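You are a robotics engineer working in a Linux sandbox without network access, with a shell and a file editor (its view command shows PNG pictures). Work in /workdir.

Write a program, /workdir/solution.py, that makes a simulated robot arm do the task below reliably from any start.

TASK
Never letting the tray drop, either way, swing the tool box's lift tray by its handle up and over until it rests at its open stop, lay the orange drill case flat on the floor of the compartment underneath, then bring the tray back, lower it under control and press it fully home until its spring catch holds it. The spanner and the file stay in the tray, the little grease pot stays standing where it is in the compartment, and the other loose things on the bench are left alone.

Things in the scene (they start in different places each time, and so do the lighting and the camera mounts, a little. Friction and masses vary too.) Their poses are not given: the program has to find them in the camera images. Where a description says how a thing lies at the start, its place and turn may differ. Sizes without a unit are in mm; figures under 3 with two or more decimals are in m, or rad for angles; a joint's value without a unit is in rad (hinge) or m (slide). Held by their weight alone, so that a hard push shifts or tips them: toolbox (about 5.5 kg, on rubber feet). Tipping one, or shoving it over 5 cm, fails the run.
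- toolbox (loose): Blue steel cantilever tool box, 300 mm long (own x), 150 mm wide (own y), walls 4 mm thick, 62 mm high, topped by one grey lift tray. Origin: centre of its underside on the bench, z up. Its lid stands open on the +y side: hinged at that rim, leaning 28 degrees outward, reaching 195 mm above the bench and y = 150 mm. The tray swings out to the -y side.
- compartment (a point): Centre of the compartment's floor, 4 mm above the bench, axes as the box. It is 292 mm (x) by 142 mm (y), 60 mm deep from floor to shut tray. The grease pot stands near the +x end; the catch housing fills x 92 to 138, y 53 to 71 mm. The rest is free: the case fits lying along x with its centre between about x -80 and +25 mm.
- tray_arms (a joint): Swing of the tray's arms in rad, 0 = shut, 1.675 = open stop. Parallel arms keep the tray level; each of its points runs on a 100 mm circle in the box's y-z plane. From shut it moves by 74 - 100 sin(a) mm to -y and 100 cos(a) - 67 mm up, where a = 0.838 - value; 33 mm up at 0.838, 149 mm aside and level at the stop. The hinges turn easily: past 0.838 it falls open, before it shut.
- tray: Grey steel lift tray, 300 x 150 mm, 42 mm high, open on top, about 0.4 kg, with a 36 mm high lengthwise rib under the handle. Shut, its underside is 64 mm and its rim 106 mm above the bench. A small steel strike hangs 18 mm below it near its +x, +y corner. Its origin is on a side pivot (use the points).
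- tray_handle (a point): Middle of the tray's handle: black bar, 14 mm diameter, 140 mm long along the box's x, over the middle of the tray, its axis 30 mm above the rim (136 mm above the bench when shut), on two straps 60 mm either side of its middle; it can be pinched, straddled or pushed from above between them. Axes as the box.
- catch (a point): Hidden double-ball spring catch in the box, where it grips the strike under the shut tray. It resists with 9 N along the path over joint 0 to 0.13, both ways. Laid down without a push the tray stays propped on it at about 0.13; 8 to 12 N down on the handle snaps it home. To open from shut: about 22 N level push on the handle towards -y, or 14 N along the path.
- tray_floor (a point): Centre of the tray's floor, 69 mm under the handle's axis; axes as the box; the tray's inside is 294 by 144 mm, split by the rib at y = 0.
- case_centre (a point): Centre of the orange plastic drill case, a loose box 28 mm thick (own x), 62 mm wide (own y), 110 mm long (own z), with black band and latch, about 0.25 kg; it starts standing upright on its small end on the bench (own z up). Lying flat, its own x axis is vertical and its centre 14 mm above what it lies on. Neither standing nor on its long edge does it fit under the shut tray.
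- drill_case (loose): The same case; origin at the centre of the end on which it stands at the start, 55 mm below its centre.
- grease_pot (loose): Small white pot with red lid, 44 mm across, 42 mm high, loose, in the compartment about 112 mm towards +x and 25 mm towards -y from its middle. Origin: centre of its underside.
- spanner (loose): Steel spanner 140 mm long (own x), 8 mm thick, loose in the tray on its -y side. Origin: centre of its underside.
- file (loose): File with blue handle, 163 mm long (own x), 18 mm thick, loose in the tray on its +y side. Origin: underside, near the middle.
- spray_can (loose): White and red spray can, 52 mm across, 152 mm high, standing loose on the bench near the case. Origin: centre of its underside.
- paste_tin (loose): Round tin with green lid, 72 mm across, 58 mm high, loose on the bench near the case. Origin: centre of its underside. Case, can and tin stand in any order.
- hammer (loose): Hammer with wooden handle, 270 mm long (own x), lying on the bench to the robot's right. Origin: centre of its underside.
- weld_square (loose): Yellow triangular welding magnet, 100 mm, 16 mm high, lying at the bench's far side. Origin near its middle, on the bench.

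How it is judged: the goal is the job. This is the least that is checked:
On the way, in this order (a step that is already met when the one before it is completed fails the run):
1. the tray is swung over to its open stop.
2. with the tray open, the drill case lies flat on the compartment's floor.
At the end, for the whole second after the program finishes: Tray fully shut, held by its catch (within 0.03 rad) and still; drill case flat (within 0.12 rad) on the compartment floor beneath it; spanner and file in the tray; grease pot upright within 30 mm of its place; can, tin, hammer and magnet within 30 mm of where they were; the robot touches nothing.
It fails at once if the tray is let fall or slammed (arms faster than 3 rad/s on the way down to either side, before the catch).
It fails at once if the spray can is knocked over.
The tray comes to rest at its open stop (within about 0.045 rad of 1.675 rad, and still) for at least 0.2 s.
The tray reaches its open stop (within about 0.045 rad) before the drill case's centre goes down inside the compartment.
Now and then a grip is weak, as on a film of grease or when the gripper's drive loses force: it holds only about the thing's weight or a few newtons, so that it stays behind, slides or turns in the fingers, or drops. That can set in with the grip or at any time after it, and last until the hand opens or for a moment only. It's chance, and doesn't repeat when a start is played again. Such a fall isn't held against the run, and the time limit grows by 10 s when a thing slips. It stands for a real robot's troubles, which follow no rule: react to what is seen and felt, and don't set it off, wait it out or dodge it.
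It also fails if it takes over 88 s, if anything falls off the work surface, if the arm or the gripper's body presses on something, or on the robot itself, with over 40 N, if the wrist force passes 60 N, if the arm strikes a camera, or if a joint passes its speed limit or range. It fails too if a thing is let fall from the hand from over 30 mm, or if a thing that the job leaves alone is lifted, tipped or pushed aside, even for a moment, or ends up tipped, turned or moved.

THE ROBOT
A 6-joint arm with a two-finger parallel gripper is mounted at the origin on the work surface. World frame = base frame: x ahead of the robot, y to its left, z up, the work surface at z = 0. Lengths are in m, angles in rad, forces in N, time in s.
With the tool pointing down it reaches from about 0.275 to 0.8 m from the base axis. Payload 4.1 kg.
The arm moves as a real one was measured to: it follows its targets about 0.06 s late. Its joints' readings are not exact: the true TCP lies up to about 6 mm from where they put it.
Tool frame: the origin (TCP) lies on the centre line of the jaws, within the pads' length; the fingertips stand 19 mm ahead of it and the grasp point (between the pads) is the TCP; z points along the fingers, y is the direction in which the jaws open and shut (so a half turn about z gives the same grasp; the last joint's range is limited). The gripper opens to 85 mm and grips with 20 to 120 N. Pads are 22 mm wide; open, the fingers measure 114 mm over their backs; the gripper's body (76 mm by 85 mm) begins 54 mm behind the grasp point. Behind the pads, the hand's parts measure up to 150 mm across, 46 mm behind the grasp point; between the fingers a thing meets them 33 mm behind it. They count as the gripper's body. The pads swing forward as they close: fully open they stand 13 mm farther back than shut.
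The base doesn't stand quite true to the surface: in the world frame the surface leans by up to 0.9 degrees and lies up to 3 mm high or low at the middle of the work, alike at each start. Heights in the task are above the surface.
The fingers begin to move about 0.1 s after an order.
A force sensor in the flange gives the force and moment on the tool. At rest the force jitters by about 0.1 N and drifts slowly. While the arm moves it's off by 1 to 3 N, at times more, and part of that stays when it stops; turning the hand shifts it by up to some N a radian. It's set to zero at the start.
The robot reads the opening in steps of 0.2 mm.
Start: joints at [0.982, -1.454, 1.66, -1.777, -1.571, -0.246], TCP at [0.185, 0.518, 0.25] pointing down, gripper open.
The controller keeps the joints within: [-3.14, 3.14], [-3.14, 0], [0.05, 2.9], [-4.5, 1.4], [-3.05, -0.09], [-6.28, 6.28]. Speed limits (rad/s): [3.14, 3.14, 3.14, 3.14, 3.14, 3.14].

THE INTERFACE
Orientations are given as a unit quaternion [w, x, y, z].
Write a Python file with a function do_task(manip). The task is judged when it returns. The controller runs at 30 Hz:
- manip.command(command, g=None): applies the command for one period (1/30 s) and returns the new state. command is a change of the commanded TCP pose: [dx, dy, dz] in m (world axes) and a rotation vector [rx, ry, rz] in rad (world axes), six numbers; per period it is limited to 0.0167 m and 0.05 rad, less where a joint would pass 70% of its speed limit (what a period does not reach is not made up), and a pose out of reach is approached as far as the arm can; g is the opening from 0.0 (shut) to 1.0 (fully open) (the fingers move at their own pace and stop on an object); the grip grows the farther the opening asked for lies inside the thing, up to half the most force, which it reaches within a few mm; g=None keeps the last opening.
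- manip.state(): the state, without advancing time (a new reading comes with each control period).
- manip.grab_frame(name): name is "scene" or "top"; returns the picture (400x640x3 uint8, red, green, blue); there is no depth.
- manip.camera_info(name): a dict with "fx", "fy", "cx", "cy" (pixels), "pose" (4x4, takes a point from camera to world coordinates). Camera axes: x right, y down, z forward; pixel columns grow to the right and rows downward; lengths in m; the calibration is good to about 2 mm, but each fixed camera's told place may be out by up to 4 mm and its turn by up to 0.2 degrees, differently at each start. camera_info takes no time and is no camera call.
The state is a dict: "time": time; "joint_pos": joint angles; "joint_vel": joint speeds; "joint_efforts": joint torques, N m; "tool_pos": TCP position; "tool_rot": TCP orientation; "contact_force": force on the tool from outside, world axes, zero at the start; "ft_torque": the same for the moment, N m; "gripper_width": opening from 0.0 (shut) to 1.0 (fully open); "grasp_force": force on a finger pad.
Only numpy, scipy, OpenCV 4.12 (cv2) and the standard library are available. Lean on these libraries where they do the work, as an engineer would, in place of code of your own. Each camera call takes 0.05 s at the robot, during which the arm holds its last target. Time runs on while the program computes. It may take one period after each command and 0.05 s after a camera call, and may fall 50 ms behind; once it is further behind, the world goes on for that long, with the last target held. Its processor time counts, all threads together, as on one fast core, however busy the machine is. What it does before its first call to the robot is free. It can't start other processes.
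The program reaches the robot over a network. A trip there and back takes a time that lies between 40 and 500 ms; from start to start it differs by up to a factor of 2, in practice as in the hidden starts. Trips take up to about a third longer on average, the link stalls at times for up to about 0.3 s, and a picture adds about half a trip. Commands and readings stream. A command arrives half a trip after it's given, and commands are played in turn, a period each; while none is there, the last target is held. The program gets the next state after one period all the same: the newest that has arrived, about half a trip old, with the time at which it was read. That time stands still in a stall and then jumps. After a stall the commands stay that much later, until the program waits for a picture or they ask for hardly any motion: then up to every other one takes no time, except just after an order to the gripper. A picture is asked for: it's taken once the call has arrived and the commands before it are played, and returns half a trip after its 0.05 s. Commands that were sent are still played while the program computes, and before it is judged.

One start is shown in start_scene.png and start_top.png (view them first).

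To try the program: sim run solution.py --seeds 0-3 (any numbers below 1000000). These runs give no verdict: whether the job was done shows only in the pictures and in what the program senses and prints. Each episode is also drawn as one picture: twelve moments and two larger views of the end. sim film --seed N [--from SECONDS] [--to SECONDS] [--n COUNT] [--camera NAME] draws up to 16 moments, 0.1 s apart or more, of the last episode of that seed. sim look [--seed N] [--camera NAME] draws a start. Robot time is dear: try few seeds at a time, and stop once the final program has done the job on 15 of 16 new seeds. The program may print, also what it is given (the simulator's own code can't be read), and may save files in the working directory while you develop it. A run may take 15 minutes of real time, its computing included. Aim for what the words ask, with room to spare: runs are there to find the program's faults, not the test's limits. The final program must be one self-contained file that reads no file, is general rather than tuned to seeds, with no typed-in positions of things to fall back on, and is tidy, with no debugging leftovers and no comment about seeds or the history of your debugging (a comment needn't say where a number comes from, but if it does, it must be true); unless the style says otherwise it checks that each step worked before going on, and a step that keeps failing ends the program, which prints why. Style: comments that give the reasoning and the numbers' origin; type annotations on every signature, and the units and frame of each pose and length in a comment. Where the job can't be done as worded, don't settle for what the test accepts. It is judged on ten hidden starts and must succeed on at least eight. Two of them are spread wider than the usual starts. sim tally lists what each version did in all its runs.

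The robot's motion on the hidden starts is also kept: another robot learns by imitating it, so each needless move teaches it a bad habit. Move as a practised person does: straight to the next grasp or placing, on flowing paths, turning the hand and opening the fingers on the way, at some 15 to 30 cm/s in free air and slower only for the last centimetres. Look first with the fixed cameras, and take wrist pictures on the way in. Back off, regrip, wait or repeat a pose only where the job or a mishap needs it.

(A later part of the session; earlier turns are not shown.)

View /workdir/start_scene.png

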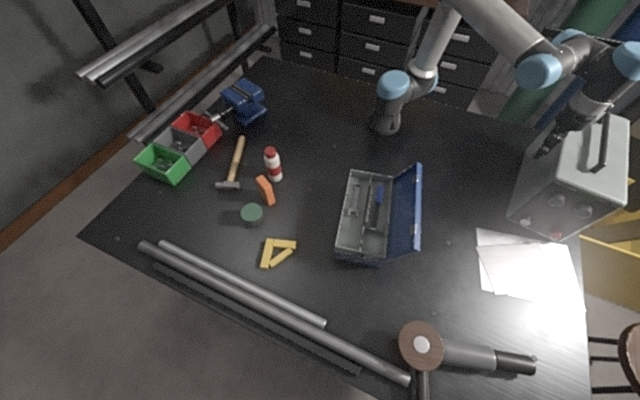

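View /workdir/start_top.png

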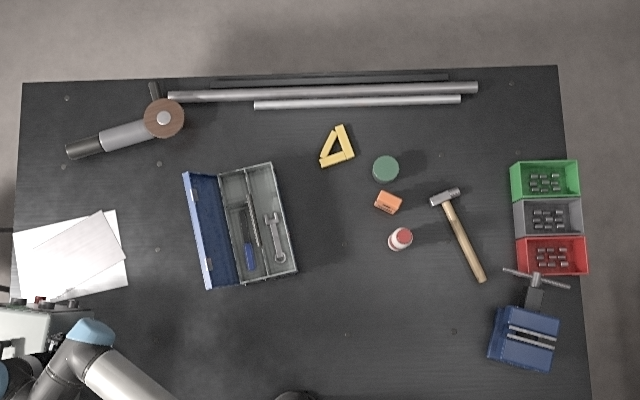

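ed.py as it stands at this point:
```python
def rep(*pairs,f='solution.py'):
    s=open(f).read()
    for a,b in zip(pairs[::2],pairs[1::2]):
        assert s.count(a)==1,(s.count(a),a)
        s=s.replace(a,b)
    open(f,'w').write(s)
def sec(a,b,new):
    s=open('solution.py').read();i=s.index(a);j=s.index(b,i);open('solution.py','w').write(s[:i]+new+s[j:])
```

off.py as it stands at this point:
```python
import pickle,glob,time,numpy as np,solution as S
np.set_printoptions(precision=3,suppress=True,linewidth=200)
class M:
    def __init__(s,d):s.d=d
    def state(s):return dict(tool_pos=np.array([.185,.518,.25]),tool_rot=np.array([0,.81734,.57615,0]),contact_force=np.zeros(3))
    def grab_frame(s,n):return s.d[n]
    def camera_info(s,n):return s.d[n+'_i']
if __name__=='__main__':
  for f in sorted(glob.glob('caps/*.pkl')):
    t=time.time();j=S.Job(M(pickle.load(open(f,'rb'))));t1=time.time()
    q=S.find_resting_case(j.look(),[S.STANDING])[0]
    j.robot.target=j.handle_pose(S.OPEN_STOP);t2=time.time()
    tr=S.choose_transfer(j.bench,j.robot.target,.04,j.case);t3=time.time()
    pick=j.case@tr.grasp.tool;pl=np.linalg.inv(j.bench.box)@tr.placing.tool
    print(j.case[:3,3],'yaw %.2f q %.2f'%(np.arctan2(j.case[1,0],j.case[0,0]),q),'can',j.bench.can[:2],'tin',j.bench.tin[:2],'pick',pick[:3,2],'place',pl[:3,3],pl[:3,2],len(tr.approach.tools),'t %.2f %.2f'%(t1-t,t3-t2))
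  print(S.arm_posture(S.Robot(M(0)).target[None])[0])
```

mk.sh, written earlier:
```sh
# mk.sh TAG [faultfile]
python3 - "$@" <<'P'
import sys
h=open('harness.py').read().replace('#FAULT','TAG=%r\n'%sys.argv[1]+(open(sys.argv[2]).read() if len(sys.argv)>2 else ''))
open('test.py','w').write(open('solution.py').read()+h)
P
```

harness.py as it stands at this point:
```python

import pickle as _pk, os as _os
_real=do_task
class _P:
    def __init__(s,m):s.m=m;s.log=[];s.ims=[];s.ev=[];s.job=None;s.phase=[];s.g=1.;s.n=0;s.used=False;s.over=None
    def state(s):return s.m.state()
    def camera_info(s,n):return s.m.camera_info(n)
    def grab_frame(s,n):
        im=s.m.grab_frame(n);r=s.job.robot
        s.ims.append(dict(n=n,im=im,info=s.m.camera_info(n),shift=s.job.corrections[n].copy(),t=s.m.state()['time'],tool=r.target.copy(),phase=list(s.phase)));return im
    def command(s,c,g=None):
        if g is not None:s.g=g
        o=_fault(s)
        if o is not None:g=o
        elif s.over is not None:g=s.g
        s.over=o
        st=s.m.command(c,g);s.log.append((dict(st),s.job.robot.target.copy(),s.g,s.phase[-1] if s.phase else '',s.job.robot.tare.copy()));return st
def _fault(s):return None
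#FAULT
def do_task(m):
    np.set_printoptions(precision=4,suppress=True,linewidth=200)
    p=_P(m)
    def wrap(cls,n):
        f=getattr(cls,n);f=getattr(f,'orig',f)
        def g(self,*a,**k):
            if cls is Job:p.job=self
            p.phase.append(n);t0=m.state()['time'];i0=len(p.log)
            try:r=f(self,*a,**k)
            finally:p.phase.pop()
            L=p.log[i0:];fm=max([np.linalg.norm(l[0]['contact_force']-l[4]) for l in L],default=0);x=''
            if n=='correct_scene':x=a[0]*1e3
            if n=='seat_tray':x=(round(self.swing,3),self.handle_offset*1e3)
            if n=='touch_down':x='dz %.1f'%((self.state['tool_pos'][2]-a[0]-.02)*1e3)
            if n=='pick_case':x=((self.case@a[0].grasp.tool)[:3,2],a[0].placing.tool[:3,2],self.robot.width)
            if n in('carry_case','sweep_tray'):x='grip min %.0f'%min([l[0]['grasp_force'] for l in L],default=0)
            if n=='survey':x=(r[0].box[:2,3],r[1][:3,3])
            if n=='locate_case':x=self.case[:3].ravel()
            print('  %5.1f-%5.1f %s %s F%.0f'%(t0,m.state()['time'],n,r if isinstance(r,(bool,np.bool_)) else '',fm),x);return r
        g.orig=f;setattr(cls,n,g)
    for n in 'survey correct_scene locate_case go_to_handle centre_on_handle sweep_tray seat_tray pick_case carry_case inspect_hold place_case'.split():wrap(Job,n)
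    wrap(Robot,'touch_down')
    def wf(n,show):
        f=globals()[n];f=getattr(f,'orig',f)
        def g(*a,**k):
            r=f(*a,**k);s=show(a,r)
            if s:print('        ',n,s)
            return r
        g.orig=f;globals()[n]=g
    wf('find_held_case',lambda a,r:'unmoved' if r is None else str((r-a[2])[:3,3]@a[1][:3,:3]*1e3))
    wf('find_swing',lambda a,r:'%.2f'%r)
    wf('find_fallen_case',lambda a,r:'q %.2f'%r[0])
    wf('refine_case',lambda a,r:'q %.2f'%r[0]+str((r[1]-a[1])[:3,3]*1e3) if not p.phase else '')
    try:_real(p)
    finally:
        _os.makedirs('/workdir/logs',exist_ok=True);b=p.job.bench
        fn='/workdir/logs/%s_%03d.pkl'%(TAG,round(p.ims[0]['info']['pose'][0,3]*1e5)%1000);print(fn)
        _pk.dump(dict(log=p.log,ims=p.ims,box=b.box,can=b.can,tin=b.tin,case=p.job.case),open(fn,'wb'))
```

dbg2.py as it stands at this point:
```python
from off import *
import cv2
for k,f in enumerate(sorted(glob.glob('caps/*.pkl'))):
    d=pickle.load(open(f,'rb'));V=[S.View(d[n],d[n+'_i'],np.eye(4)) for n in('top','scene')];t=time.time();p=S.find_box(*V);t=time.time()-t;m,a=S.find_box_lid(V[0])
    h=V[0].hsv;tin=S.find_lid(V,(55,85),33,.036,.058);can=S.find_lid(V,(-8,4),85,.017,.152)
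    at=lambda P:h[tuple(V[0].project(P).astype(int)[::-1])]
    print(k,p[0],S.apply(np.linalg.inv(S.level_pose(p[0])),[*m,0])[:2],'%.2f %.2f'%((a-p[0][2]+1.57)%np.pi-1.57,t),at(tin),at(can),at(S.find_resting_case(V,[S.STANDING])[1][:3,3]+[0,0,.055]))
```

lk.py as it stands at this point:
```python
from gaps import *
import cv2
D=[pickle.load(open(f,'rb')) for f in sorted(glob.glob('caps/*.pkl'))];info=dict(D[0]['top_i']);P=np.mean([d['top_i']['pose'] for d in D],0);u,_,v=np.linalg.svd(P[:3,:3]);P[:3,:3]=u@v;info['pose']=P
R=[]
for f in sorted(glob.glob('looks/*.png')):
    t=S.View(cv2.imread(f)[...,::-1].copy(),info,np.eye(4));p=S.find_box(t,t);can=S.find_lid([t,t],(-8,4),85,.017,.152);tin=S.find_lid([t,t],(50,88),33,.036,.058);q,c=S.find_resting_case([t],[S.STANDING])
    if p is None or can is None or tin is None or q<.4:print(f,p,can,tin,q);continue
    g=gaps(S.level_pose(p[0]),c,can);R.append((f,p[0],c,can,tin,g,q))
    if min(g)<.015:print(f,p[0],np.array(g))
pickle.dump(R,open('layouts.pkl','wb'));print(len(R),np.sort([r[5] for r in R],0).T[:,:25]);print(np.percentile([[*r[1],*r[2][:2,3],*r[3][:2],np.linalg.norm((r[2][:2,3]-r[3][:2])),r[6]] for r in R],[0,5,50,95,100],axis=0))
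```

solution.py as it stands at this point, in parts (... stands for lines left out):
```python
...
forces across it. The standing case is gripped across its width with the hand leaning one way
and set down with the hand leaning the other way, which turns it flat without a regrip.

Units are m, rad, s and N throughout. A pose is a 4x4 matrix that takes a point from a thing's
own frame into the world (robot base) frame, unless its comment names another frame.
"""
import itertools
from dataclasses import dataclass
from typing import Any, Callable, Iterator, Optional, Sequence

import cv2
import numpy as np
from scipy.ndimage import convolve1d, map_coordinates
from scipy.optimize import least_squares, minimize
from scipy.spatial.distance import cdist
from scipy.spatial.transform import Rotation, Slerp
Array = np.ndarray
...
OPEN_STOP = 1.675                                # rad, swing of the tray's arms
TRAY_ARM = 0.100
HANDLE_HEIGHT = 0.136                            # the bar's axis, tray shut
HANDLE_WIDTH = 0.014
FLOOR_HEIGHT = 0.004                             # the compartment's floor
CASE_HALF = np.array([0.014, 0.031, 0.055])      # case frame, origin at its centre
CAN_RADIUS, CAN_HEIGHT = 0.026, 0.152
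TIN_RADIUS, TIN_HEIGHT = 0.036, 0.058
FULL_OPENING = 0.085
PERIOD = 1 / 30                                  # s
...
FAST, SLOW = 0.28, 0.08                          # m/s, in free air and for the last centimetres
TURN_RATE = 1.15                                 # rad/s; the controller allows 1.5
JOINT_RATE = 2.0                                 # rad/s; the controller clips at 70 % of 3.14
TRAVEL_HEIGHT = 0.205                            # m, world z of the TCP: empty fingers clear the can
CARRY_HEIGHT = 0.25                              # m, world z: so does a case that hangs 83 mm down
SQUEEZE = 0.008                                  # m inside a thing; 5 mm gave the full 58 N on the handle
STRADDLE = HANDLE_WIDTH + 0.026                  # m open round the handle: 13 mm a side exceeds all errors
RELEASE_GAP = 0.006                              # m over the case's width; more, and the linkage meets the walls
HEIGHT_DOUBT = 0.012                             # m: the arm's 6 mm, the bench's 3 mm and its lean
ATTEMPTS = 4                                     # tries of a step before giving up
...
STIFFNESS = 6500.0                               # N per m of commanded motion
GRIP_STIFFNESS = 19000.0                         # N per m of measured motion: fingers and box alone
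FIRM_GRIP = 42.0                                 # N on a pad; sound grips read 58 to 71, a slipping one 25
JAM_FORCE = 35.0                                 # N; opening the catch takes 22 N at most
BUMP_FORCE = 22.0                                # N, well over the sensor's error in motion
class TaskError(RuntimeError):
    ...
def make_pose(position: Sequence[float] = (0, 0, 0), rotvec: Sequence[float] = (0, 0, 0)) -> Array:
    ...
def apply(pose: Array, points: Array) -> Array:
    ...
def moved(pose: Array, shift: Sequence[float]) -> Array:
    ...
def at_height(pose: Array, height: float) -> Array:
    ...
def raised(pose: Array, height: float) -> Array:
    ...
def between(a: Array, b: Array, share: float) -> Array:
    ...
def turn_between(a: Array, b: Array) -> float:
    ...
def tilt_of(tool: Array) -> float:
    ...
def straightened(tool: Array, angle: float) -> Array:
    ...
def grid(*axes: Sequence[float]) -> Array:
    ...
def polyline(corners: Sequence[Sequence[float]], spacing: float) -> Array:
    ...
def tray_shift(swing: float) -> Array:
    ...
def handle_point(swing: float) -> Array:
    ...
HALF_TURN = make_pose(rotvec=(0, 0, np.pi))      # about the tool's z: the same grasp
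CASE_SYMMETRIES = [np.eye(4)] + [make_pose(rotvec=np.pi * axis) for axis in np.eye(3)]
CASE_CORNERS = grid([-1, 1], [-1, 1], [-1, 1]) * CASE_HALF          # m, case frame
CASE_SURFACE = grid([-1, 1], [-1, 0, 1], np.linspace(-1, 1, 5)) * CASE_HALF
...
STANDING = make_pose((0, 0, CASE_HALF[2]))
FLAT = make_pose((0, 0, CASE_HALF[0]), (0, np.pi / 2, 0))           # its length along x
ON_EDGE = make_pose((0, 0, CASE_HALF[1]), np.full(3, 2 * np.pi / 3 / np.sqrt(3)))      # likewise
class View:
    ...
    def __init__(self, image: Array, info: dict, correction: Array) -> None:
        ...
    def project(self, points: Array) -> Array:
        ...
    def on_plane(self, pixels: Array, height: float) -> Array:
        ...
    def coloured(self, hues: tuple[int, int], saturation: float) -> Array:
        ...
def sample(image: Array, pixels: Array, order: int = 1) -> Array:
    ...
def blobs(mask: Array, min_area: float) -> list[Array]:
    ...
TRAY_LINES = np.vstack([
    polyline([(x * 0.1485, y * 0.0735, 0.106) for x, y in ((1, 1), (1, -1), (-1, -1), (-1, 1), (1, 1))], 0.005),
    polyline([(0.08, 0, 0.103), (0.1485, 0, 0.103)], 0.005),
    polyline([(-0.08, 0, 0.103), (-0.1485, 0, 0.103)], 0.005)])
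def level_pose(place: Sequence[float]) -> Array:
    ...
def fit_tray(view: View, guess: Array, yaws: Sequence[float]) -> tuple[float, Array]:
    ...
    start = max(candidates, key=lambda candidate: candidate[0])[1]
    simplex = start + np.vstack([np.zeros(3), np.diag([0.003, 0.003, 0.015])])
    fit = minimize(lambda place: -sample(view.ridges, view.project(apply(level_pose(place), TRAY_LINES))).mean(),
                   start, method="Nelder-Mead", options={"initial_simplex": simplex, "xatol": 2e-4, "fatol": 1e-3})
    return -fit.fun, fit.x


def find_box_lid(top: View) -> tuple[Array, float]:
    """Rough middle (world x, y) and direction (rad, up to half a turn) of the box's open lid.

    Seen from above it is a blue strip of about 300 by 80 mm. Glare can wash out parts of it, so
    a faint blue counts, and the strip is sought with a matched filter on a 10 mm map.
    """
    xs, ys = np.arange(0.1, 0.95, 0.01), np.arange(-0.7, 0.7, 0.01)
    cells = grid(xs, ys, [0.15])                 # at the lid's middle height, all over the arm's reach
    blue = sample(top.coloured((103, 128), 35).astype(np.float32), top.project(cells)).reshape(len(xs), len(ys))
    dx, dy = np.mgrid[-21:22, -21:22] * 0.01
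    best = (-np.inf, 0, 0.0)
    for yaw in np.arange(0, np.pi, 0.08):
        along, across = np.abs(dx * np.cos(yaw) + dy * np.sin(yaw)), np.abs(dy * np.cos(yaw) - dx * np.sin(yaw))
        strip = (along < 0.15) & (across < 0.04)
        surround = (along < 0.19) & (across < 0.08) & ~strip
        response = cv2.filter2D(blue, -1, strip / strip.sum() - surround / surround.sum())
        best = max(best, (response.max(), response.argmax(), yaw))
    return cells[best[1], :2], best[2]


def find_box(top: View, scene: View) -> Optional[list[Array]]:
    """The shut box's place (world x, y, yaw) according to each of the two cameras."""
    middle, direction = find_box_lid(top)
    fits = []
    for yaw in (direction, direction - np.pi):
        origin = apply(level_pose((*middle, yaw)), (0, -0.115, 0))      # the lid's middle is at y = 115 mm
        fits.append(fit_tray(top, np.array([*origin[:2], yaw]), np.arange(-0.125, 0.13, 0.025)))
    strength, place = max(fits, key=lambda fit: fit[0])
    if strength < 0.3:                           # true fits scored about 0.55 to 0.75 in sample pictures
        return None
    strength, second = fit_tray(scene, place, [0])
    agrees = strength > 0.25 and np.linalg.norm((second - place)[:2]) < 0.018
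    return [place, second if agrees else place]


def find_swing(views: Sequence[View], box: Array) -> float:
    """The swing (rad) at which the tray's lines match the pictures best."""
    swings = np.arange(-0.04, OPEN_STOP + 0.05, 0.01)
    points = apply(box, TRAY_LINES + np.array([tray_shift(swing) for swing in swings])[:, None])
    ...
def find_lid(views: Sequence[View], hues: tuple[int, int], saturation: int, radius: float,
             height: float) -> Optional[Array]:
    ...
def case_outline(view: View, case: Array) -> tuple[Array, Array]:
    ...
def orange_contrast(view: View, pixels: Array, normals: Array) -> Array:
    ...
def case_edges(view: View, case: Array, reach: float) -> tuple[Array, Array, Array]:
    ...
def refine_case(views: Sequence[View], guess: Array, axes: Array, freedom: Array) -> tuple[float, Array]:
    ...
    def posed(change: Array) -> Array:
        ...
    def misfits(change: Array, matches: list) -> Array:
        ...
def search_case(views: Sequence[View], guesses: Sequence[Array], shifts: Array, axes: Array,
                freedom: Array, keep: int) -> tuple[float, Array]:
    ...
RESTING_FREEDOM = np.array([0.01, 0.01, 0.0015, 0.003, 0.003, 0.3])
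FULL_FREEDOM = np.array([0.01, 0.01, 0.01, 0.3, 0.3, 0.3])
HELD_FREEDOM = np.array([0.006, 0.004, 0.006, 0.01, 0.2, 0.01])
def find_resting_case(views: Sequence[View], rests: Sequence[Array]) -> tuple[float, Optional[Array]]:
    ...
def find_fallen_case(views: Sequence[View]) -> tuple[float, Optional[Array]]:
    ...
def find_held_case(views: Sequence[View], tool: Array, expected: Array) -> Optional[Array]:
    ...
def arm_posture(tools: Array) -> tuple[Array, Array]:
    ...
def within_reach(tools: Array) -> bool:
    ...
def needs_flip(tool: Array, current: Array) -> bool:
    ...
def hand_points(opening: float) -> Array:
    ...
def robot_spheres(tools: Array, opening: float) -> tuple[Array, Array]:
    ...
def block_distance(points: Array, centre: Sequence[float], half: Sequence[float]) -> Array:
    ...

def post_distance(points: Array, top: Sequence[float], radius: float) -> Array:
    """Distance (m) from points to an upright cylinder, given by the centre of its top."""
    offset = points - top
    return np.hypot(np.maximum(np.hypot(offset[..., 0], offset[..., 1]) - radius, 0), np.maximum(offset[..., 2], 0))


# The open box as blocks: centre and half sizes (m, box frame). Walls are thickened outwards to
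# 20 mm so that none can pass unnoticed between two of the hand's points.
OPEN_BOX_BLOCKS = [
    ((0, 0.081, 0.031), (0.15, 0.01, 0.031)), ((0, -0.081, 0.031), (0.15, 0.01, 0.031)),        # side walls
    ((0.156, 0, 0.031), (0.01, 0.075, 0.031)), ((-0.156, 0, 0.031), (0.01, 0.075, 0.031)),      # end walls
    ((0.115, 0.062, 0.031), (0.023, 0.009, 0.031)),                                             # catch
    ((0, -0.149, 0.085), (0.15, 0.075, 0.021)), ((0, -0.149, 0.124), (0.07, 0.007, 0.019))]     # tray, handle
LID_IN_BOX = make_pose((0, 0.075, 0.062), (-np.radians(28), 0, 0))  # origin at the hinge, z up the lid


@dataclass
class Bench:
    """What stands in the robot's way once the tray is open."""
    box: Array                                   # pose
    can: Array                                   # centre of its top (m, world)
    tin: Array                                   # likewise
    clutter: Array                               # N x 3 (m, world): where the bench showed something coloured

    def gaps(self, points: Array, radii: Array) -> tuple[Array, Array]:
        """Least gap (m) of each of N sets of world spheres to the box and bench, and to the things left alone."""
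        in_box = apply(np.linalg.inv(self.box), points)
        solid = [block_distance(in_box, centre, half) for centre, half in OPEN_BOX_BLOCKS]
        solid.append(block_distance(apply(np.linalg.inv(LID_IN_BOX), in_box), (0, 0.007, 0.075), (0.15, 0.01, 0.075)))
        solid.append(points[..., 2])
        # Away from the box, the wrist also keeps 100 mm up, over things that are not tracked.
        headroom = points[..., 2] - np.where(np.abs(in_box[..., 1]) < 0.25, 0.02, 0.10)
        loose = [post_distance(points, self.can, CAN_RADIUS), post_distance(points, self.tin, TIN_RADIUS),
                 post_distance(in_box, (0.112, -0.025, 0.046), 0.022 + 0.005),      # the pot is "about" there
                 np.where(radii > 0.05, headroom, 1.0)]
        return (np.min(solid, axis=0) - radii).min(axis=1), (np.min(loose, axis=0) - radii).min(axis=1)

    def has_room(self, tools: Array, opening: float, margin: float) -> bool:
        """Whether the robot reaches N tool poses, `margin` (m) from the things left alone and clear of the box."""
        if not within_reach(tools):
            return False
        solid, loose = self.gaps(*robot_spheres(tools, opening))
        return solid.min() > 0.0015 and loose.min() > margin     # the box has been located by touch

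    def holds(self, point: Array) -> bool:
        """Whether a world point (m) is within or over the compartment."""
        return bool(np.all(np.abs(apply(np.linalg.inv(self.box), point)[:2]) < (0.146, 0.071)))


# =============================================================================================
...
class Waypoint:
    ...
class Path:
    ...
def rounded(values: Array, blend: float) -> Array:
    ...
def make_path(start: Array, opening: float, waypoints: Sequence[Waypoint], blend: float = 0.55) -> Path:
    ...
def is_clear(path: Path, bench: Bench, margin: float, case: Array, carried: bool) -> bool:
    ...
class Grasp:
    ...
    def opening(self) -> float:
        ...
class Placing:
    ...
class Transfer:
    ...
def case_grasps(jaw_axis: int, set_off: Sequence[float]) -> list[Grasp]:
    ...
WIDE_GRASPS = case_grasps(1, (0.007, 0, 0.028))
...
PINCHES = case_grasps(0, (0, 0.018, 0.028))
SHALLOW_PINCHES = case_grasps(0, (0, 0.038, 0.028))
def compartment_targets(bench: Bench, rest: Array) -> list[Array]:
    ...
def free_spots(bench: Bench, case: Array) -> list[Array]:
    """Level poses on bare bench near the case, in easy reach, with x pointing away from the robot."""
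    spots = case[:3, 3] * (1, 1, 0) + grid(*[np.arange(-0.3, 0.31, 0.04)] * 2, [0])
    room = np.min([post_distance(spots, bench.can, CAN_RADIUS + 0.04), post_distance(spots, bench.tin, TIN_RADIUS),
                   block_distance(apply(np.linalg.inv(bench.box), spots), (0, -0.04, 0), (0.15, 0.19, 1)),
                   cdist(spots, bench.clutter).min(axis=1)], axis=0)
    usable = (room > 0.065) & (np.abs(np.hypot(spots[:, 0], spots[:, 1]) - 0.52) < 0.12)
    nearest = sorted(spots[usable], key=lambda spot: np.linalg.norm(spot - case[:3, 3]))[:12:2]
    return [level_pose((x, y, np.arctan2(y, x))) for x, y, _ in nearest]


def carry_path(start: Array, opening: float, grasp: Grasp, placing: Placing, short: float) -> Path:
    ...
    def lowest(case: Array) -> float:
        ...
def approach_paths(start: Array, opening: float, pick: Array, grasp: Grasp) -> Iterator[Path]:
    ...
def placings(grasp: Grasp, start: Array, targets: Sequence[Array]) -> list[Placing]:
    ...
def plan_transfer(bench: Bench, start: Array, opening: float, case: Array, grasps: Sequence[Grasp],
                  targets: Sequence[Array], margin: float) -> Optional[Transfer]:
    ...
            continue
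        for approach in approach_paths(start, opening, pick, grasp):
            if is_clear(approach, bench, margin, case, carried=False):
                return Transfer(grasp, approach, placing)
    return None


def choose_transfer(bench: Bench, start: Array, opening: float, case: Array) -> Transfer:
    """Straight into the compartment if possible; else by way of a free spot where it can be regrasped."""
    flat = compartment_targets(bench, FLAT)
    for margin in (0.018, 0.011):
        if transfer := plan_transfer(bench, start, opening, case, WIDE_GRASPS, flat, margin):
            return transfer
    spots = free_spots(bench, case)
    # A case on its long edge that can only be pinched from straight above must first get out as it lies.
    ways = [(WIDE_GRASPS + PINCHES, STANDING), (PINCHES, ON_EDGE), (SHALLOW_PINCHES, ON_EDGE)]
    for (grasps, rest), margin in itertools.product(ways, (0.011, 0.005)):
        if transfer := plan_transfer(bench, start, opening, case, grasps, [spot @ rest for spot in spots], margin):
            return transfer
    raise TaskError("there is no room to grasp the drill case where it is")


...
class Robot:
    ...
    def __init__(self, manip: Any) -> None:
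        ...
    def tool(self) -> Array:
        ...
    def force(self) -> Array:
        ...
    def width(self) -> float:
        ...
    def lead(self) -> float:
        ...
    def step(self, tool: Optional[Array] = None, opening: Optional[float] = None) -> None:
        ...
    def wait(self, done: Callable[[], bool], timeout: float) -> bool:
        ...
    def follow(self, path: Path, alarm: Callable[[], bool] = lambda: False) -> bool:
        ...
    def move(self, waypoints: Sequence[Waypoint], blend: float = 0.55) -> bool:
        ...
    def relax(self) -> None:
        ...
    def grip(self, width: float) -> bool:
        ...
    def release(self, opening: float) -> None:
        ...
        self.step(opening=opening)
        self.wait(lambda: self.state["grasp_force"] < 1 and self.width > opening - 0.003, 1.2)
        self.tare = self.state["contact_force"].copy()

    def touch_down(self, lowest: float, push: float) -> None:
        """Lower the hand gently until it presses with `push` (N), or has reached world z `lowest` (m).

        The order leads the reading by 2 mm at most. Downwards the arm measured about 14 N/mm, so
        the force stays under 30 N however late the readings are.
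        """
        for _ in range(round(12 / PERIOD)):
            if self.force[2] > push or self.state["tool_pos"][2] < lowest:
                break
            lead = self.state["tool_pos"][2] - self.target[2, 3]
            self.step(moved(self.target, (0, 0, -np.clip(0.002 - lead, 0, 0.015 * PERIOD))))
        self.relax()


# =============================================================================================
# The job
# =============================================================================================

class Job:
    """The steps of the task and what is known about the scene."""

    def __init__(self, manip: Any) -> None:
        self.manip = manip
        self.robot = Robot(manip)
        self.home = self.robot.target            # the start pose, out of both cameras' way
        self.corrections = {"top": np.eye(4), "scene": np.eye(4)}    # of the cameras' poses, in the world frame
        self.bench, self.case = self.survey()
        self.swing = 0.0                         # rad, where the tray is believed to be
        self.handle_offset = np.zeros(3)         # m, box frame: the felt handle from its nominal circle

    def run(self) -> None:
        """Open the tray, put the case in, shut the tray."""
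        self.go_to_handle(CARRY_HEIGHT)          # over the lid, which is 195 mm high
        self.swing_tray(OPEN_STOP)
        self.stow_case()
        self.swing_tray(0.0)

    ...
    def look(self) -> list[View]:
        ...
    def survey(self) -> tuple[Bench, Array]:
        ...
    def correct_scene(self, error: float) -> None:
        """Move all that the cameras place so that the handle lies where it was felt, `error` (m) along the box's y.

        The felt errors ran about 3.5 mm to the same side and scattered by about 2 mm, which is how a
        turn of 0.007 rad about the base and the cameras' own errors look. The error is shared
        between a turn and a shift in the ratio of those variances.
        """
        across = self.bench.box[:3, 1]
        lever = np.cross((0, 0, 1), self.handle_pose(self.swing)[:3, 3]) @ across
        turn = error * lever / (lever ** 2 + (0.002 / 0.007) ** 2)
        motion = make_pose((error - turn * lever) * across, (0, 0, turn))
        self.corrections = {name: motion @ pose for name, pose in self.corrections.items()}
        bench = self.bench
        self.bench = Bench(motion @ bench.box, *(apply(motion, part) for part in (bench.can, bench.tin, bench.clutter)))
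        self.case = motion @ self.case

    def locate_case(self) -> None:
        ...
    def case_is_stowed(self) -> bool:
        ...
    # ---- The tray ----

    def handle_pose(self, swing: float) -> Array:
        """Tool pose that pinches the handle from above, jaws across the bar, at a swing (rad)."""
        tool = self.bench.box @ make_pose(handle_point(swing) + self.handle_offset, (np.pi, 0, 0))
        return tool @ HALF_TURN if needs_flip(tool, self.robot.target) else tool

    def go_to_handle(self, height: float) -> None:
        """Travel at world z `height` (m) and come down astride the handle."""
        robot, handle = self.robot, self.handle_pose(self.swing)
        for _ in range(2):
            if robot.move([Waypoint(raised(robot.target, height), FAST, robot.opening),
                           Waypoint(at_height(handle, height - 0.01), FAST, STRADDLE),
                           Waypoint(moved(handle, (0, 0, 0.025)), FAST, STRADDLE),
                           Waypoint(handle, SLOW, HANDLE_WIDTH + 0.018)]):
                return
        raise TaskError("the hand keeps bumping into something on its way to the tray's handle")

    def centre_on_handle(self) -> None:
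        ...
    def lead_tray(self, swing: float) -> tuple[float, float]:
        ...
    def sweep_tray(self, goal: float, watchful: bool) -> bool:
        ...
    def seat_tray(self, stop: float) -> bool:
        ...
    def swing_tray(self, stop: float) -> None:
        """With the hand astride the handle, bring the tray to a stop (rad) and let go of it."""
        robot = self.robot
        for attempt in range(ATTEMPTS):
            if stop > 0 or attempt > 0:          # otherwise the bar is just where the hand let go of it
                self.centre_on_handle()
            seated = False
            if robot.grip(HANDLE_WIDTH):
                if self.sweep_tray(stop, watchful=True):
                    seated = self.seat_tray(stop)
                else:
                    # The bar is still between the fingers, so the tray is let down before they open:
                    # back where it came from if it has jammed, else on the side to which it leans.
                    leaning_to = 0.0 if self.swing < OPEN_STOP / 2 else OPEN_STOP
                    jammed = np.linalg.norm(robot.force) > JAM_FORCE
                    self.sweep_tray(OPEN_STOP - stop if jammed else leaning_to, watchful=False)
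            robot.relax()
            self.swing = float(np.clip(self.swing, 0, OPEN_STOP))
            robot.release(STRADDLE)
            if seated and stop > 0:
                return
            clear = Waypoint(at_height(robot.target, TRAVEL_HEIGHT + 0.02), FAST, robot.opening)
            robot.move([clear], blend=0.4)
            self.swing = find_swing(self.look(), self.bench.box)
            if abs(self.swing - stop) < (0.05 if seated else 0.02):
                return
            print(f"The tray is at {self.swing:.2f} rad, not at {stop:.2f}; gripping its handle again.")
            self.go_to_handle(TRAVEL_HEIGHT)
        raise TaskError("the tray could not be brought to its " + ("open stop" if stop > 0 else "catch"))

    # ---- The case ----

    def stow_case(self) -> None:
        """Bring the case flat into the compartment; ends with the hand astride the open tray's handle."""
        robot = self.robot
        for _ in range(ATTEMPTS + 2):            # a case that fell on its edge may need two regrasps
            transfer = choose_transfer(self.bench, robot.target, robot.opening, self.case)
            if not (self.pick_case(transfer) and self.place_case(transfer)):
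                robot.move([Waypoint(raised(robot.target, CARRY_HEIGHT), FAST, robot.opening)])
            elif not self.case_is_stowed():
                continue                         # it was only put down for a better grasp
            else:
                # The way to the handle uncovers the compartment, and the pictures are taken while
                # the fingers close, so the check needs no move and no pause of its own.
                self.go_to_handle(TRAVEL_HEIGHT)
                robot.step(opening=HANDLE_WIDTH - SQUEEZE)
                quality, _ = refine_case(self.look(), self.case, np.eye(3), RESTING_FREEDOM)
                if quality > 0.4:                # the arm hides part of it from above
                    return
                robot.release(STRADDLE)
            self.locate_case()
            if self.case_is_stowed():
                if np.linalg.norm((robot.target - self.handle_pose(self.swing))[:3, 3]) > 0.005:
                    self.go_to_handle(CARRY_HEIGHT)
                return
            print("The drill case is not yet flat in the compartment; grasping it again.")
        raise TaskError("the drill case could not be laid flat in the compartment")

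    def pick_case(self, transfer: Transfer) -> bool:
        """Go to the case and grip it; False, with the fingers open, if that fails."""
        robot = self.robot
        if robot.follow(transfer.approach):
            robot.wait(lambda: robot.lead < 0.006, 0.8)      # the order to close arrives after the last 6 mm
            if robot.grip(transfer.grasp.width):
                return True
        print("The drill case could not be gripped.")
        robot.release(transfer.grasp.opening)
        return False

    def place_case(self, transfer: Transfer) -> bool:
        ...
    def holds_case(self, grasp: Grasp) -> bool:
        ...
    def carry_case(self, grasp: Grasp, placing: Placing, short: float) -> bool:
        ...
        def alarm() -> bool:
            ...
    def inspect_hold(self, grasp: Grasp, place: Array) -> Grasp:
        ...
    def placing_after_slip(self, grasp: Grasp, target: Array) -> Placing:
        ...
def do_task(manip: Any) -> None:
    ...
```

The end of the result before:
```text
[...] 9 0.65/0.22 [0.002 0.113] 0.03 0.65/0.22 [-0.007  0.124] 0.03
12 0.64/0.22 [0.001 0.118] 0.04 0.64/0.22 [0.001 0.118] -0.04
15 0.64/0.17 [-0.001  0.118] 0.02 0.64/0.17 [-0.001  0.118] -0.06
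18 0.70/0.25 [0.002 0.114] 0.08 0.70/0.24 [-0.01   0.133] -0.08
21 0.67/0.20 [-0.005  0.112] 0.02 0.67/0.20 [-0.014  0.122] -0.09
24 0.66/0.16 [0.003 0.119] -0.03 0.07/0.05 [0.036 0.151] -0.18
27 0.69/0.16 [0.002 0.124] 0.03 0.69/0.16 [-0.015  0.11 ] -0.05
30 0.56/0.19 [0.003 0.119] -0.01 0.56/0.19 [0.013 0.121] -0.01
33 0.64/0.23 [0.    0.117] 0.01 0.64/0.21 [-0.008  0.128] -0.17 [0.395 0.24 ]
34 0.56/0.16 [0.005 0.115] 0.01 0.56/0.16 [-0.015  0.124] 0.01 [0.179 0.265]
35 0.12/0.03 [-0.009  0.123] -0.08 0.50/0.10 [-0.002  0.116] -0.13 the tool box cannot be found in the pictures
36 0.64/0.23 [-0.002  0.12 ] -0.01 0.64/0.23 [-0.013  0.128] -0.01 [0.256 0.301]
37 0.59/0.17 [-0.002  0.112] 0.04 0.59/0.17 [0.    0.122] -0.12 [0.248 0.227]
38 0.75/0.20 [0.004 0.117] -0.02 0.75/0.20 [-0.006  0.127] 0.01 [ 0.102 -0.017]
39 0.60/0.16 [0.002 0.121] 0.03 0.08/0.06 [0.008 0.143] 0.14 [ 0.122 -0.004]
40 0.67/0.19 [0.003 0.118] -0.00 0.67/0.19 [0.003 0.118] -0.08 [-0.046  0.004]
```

```bash
cd /workdir; python3 - <<'E'
from ed import *
sec('def find_box(','    strength, second =','''def find_box(top: View, scene: View) -> Optional[list[Array]]:
    """The shut box's place (world x, y, yaw) according to each of the two cameras."""
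    for view in (top, scene):                    # glare that hides the lid from one camera spares the other
        middle, direction = find_box_lid(view)
        fits = []
        for yaw in (direction, direction - np.pi):
            origin = apply(level_pose((*middle, yaw)), (0, -0.115, 0))      # the lid's middle is at y = 115 mm
            fits.append(fit_tray(top, np.array([*origin[:2], yaw]), np.arange(-0.175, 0.18, 0.025)))
        strength, place = max(fits, key=lambda fit: fit[0])
        if strength > 0.35:                      # in sample pictures true fits scored over 0.5, false ones 0.25
            break
    else:
        return None
''')
rep('def find_box_lid(top: View)','def find_box_lid(view: View)','sample(top.coloured((103, 128), 35).astype(np.float32), top.project(cells))','sample(view.coloured((103, 128), 35).astype(np.float32), view.project(cells))',
'in sample pictures true fits scored over 0.5, false ones 0.25','sample pictures: true fits 0.5 and up, false ones to 0.25',
'from dataclasses import dataclass','from dataclasses import dataclass, replace',
'# The open box as blocks','# The box and the shut tray as blocks','''OPEN_BOX_BLOCKS = [''','BOX_BLOCKS = [',
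'''    ((0.115, 0.062, 0.031), (0.023, 0.009, 0.031)),                                             # catch
    ((0, -0.149, 0.085), (0.15, 0.075, 0.021)), ((0, -0.149, 0.124), (0.07, 0.007, 0.019))]     # tray, handle
''','''    ((0.115, 0.062, 0.031), (0.023, 0.009, 0.031))]                                             # catch
TRAY_BLOCKS = [((0, 0, 0.085), (0.15, 0.075, 0.021)), ((0, 0, 0.124), (0.07, 0.007, 0.019))]    # tray, handle
''','"""What stands in the robot\'s way once the tray is open."""','"""What stands in the robot\'s way."""',
'''where the bench showed something coloured
''','''where the bench showed something coloured
    swing: float = 0.0                           # rad, where the tray is believed to be
''',
'''        solid = [block_distance(in_box, centre, half) for centre, half in OPEN_BOX_BLOCKS]
''','''        solid = [block_distance(in_box, centre, half) for centre, half in BOX_BLOCKS]
        solid += [block_distance(in_box, tray_shift(self.swing) + centre, half) for centre, half in TRAY_BLOCKS]
''',
'''    def holds(self''','''    def from_open_tray(self, points: Array) -> Array:
        """Level distance (m) from world points to the ground that the open tray covers; negative within it."""
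        return block_distance(apply(np.linalg.inv(self.box), points), tray_shift(OPEN_STOP), (0.15, 0.075, 1))

    def holds(self''',
'''                   cdist(spots, bench.clutter).min(axis=1)], axis=0)''','''                   cdist(spots, bench.clutter).min(axis=1) - 0.02], axis=0)      # less a grey hammer head''',
'''        bench = self.bench
        self.bench = Bench(motion @ bench.box, *(apply(motion, part) for part in (bench.can, bench.tin, bench.clutter)))
        self.case = motion @ self.case
''','''        bench = self.bench
        bench.can, bench.tin, bench.clutter = (apply(motion, part) for part in (bench.can, bench.tin, bench.clutter))
        bench.box, self.case = motion @ bench.box, motion @ self.case
''',
'''        self.swing = 0.0                         # rad, where the tray is believed to be
''','',
'''        self.go_to_handle(CARRY_HEIGHT)          # over the lid, which is 195 mm high
''','''        self.make_room()
        self.go_to_handle()
''',
'''    def go_to_handle(self, height: float) -> None:
        """Travel at world z `height` (m) and come down astride the handle."""
        robot, handle = self.robot, self.handle_pose(self.swing)
''','''    def go_to_handle(self) -> None:
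        """Travel over everything and come down astride the handle."""
        robot, handle = self.robot, self.handle_pose(self.swing)
        behind_lid = apply(np.linalg.inv(self.bench.box), robot.target[:3, 3])[1] > 0.05
        height = CARRY_HEIGHT if behind_lid else TRAVEL_HEIGHT           # the lid is 195 mm high
''',
'''    def stow_case(self)''','''    def make_room(self) -> None:
        """Before the tray is opened, move the case aside if the tray would hit it or bar the way to it."""
        robot = self.robot
        if self.bench.from_open_tray(self.bench.can) < CAN_RADIUS:       # the tin is lower than the tray
            raise TaskError("the spray can, which must be left alone, stands where the tray has to swing")
        opened = replace(self.bench, swing=OPEN_STOP)
        for _ in range(ATTEMPTS):
            surface = apply(self.case, CASE_SURFACE)
            if (self.bench.from_open_tray(surface).min() > 0.01
                    and plan_stowing(opened, self.handle_pose(OPEN_STOP), STRADDLE, self.case)):
                return
            transfer = plan_regrasp(self.bench, robot.target, robot.opening, self.case)
            if not self.move_case(transfer):
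                self.locate_case()
        raise TaskError("the drill case could not be moved out of the tray's way")

    def stow_case(self)''',
'''            transfer = choose_transfer(self.bench, robot.target, robot.opening, self.case)
            if not (self.pick_case(transfer) and self.place_case(transfer)):
                robot.move([Waypoint(raised(robot.target, CARRY_HEIGHT), FAST, robot.opening)])
            elif not self.case_is_stowed():
                continue                         # it was only put down for a better grasp
            else:
''','''            situation = (self.bench, robot.target, robot.opening, self.case)
            if self.move_case(plan_stowing(*situation) or plan_regrasp(*situation)):
                if not self.case_is_stowed():
                    continue                     # it was only put down for a better grasp
''',
'''    def pick_case(self''','''    def move_case(self, transfer: Transfer) -> bool:
        """Carry out a transfer; after a mishap, lift the hand clear and return False."""
        robot = self.robot
        if self.pick_case(transfer) and self.place_case(transfer):
            return True
        robot.move([Waypoint(raised(robot.target, CARRY_HEIGHT), FAST, robot.opening)])
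        return False

    def pick_case(self''')
sec('def choose_transfer','    spots = free_spots','''def plan_stowing(bench: Bench, start: Array, opening: float, case: Array) -> Optional[Transfer]:
    """A transfer that lays the case flat in the compartment, with ample margins (m) if possible."""
    for margin in (0.018, 0.011):
        targets = compartment_targets(bench, FLAT)
        if transfer := plan_transfer(bench, start, opening, case, WIDE_GRASPS, targets, margin):
            return transfer
    return None


def plan_regrasp(bench: Bench, start: Array, opening: float, case: Array) -> Transfer:
    """A transfer that puts the case on a free spot, from which it can be grasped better."""
''')
s=open('solution.py').read()
i=s.index('class Job:');s=s[:i]+s[i:].replace('self.swing','self.bench.swing').replace('self.bench.swing_tray','self.swing_tray').replace('go_to_handle(TRAVEL_HEIGHT)','go_to_handle()').replace('go_to_handle(CARRY_HEIGHT)','go_to_handle()')
open('solution.py','w').write(s)
rep('round(self.swing,3)','round(self.bench.swing,3)',f='harness.py')
E
awk 'length>120' solution.py
cat > chain.py <<'E'
from off import *
import collections,cv2
from dataclasses import replace
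D=[pickle.load(open(f,'rb')) for f in sorted(glob.glob('caps/*.pkl'))];info=dict(D[0]['top_i']);P=np.mean([d['top_i']['pose'] for d in D],0);u,_,v=np.linalg.svd(P[:3,:3]);P[:3,:3]=u@v;info['pose']=P
L=[]
for d in D:j=S.Job(M(d));L.append(('cap',j.bench,j.case))
for f,p,c,can,tin,g,q in pickle.load(open('layouts.pkl','rb')):
    t=S.View(cv2.imread(f)[...,::-1].copy(),info,np.eye(4));L.append((f,S.Bench(S.level_pose(p),can,tin,t.on_plane(np.argwhere(t.coloured((0,179),70)[::4,::4])[:,::-1]*4.,0.)),c))
c=collections.Counter();T=[]
for f,b,case in L:
    j.bench,j.case=b,case;j.robot.target=j.home;j.robot.opening=.085;moves=[]
    def mv(tr):moves.append((tr.grasp.width,round(S.tilt_of(j.case@tr.grasp.tool),1),tr.placing.case[:2,3]));j.case=tr.placing.case;j.robot.target=tr.placing.tool;j.robot.opening=tr.grasp.width+.006;return True
    j.move_case=mv;t=time.time()
    try:j.make_room();k=len(moves)
    except S.TaskError as e:k=str(e)
    T.append(time.time()-t);c[k]+=1
    if k!=0:print(f,k,case[:2,3],moves,'%.2f'%T[-1])
print(c,np.percentile(T,[50,90,100]))
E
OMP_NUM_THREADS=1 python3 chain.py
```

```text
cap 1 [ 0.552 -0.178] [(np.float64(0.062), 0.0, array([ 0.372, -0.278]))] 0.20
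cap the spray can, which must be left alone, stands where the tray has to swing [ 0.491 -0.372] [] 0.00
cap the spray can, which must be left alone, stands where the tray has to swing [ 0.473 -0.351] [] 0.00
cap 1 [ 0.584 -0.179] [(np.float64(0.062), 0.1, array([ 0.404, -0.359]))] 0.21
looks/311.png 1 [ 0.499 -0.129] [(np.float64(0.028), 0.3, array([ 0.439, -0.269]))] 0.23
looks/316.png 1 [ 0.581 -0.216] [(np.float64(0.062), 0.1, array([ 0.361, -0.356]))] 0.15
looks/325.png 1 [ 0.591 -0.199] [(np.float64(0.062), 0.0, array([ 0.371, -0.179]))] 0.23
looks/335.png 1 [ 0.611 -0.247] [(np.float64(0.028), 0.3, array([ 0.351, -0.387]))] 0.27
looks/341.png 1 [ 0.555 -0.155] [(np.float64(0.062), 0.0, array([ 0.495, -0.255]))] 0.29
looks/344.png 1 [ 0.575 -0.208] [(np.float64(0.062), 0.0, array([ 0.395, -0.388]))] 0.22
looks/347.png 1 [ 0.407 -0.187] [(np.float64(0.062), 0.0, array([ 0.387, -0.327]))] 0.19
looks/348.png 1 [ 0.638 -0.149] [(np.float64(0.028), 0.0, array([ 0.378, -0.169]))] 0.25
looks/359.png 1 [ 0.495 -0.229] [(np.float64(0.028), 0.0, array([ 0.395, -0.209]))] 0.15
looks/376.png 1 [ 0.544 -0.156] [(np.float64(0.062), 0.1, array([ 0.404, -0.296]))] 0.14
looks/378.png the spray can, which must be left alone, stands where the tray has to swing [ 0.487 -0.347] [] 0.00
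looks/387.png 1 [ 0.542 -0.27 ] [(np.float64(0.062), 0.0, array([ 0.402, -0.09 ]))] 0.17
looks/400.png 1 [ 0.447 -0.207] [(np.float64(0.062), 0.0, array([ 0.347, -0.267]))] 0.16
looks/405.png 1 [ 0.544 -0.171] [(np.float64(0.062), 0.0, array([ 0.324, -0.311]))] 0.17
looks/406.png the spray can, which must be left alone, stands where the tray has to swing [ 0.481 -0.387] [] 0.00
Counter({0: 167, 1: 15, 'the spray can, which must be left alone, stands where the tray has to swing': 4}) [0.057 0.129 0.289]
```

```bash
cd /workdir; sh mk.sh i; for s in 203 311 367; do sim run test.py --seeds $s; done
```

```text
seed 203: ran (39.98 s, 0.5 s of it while the program computed)
  peaks (forces smoothed over 0.04 s; joint_speed as a share of its limit): {'wrist_N': 29.95, 'joint_speed': 0.54}
  printed:
        0.0-  0.5 survey  F0 (array([0.5356, 0.022 ]), array([ 0.5522, -0.178 ,  0.0568]))
        0.6-  5.1 pick_case True F25 (array([ 0.0046,  0.0012, -1.    ]), array([ 0., -0., -1.]), 0.061163173302107736)
        5.1-  8.5 carry_case True F5 grip min 66
        8.5-  9.9 touch_down  F17 dz 1.2
        5.1- 10.2 place_case True F35 
       10.2- 12.8 go_to_handle  F6 
       14.3- 14.3 correct_scene  F0 1.409996598023202
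       12.8- 14.5 centre_on_handle  F7 
       14.7- 16.7 sweep_tray True F19 grip min 55
       16.7- 17.3 seat_tray True F10 (np.float64(1.682), array([ 1.2284, -0.0295, -0.4285]))
       17.7- 20.2 pick_case True F3 (array([-0.6366,  0.4735, -0.6088]), array([ 0.6009, -0.0976, -0.7934]), 0.06051422716627635)
       20.2- 20.6 carry_case False F6 grip min 19
    The grip weakened as the drill case was lifted; putting it back.
       20.6- 22.6 touch_down  F3 dz -20.7
       20.2- 22.9 place_case False F6 
             find_fallen_case q 0.88
       24.1- 24.8 locate_case  F0 [-0.803  -0.596  -0.0016  0.3736  0.596  -0.803   0.0011 -0.2756 -0.0019 -0.0001  1.      0.0574]
    The drill case is not yet flat in the compartment; grasping it again.
       24.8- 26.7 pick_case True F3 (array([-0.6361,  0.4722, -0.6103]), array([ 0.6009, -0.0976, -0.7934]), 0.06051422716627635)
       26.7- 30.3 carry_case True F9 grip min 66
       30.3- 31.8 touch_down  F13 dz 0.7
       26.7- 32.1 place_case True F23 
       32.1- 34.3 go_to_handle  F2 
             refine_case q 0.88[ 4.9401 -0.8172  4.2116]
       34.8- 36.9 sweep_tray True F10 grip min 58
       36.9- 37.1 seat_tray True F19 (np.float64(-0.021), array([0.2708, 0.0327, 0.5286]))
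             find_swing 0.00
    Done: the drill case lies flat under the shut tray.
    /workdir/logs/i_594.pkl
seed 203 drawn, picture: /workdir/pics/film_65_203.png
1 run
seed 311: ran (32.82 s, 0.24 s of it while the program computed)
  peaks (forces smoothed over 0.04 s; joint_speed as a share of its limit): {'wrist_N': 28.51, 'joint_speed': 0.49}
  printed:
        0.0-  0.5 survey  F0 (array([0.5138, 0.0674]), array([ 0.5034, -0.1374,  0.0556]))
        0.5-  4.6 pick_case True F3 (array([-0.0362, -0.2558, -0.9661]), array([-0.1466, -0.2133, -0.9659]), 0.027255737704918036)
        4.6-  7.3 carry_case True F5 grip min 59
        7.3-  8.7 touch_down  F18 dz -0.1
        4.6-  9.0 place_case True F33 
        9.0- 11.7 go_to_handle  F5 
       13.0- 13.0 correct_scene  F0 -0.37311041954329766
       11.7- 13.2 centre_on_handle  F2 
       13.3- 15.4 sweep_tray True F19 grip min 58
       15.4- 15.8 seat_tray True F9 (np.float64(1.682), array([ 1.2824,  0.2555, -0.5474]))
       16.2- 18.8 pick_case True F33 (array([-0.5824,  0.4009, -0.7071]), array([-0.7022, -0.0834, -0.7071]), 0.060838700234192036)
       18.8- 23.4 carry_case True F8 grip min 66
       23.4- 24.6 touch_down  F14 dz 2.2
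       18.8- 24.9 place_case True F22 
       24.9- 27.2 go_to_handle  F3 
             refine_case q 0.79[1.8929 0.9088 2.0583]
       27.6- 29.7 sweep_tray True F10 grip min 58
       29.7- 30.0 seat_tray True F18 (np.float64(-0.021), array([0.0098, 0.2829, 0.3213]))
             find_swing 0.00
    Done: the drill case lies flat under the shut tray.
    /workdir/logs/i_716.pkl
seed 311 drawn, picture: /workdir/pics/film_66_311.png
1 run
seed 367: ran (24.6 s, 0.22 s of it while the program computed)
  peaks (forces smoothed over 0.04 s; joint_speed as a share of its limit): {'wrist_N': 25.25, 'joint_speed': 0.59}
  printed:
        0.0-  0.5 survey  F0 (array([0.478 , 0.3014]), array([ 0.6037, -0.1494,  0.0557]))
        0.5-  3.0 go_to_handle  F4 
        3.7-  3.7 correct_scene  F0 1.8002824420595325
        3.0-  3.9 centre_on_handle  F11 
        4.1-  6.2 sweep_tray True F18 grip min 58
        6.2-  6.5 seat_tray True F8 (np.float64(1.682), array([ 1.3107, -0.038 , -0.4945]))
        7.1- 10.0 pick_case True F9 (array([ 0.7057, -0.034 , -0.7077]), array([-0.7067, -0.0238, -0.7071]), 0.0606764637002342)
       10.0- 15.0 carry_case True F4 grip min 69
       15.0- 16.1 touch_down  F16 dz 3.3
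       10.0- 16.4 place_case True F20 
       16.4- 18.7 go_to_handle  F4 
             refine_case q 0.63[-1.2771  0.8061  1.1006]
       19.2- 21.3 sweep_tray True F13 grip min 58
       21.3- 21.7 seat_tray True F16 (np.float64(-0.022), array([ 0.7654, -0.0765,  0.5587]))
             find_swing 0.00
    Done: the drill case lies flat under the shut tray.
    /workdir/logs/i_890.pkl
seed 367 drawn, picture: /workdir/pics/film_67_367.png
1 run
```

```bash
cd /workdir; python3 - <<'E'
from ed import *
rep('''Downwards the arm measured about 14 N/mm, so
        the force stays under 30 N however late the readings are.''','''Downwards the arm measured 14 to 17 N/mm, so
        the force stays within about 35 N however late the readings are.''')
E
sim run solution.py --seeds 500-507 | grep -v drawn
```

```text
seed 500: ran (24.33 s, 0.32 s of it while the program computed)
  peaks (forces smoothed over 0.04 s; joint_speed as a share of its limit): {'wrist_N': 21.45, 'joint_speed': 0.48}
  printed:
    Done: the drill case lies flat under the shut tray.
seed 501: ran (26.11 s, 0.14 s of it while the program computed)
  peaks (forces smoothed over 0.04 s; joint_speed as a share of its limit): {'wrist_N': 24.76, 'joint_speed': 0.59}
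  printed:
    Done: the drill case lies flat under the shut tray.
seed 502: ran (2.02 s, 0.27 s of it while the program computed)
  peaks (forces smoothed over 0.04 s; joint_speed as a share of its limit): {'wrist_N': 0.02, 'joint_speed': 0.0}
  printed:
    Gave up: the spray can, which must be left alone, stands where the tray has to swing.
seed 503: ran (24.46 s, 0.17 s of it while the program computed)
  peaks (forces smoothed over 0.04 s; joint_speed as a share of its limit): {'wrist_N': 26.64, 'joint_speed': 0.58}
  printed:
    Done: the drill case lies flat under the shut tray.
seed 504: ran (33.68 s, 0.94 s of it while the program computed)
  peaks (forces smoothed over 0.04 s; joint_speed as a share of its limit): {'wrist_N': 20.43, 'joint_speed': 0.59}
  printed:
    The grip weakened as the drill case was lifted; putting it back.
    The drill case is not yet flat in the compartment; grasping it again.
    Done: the drill case lies flat under the shut tray.
seed 505: ran (24.85 s, 0.17 s of it while the program computed)
  peaks (forces smoothed over 0.04 s; joint_speed as a share of its limit): {'wrist_N': 21.78, 'joint_speed': 0.47}
  printed:
    Done: the drill case lies flat under the shut tray.
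seed 506: ran (46.56 s, 0.97 s of it while the program computed)
  peaks (forces smoothed over 0.04 s; joint_speed as a share of its limit): {'wrist_N': 26.72, 'joint_speed': 0.57}
  printed:
    The grip weakened as the drill case was lifted; putting it back.
    Done: the drill case lies flat under the shut tray.
seed 507: ran (24.82 s, 0.2 s of it while the program computed)
  peaks (forces smoothed over 0.04 s; joint_speed as a share of its limit): {'wrist_N': 23.85, 'joint_speed': 0.61}
  printed:
    Done: the drill case lies flat under the shut tray.
8 run
```

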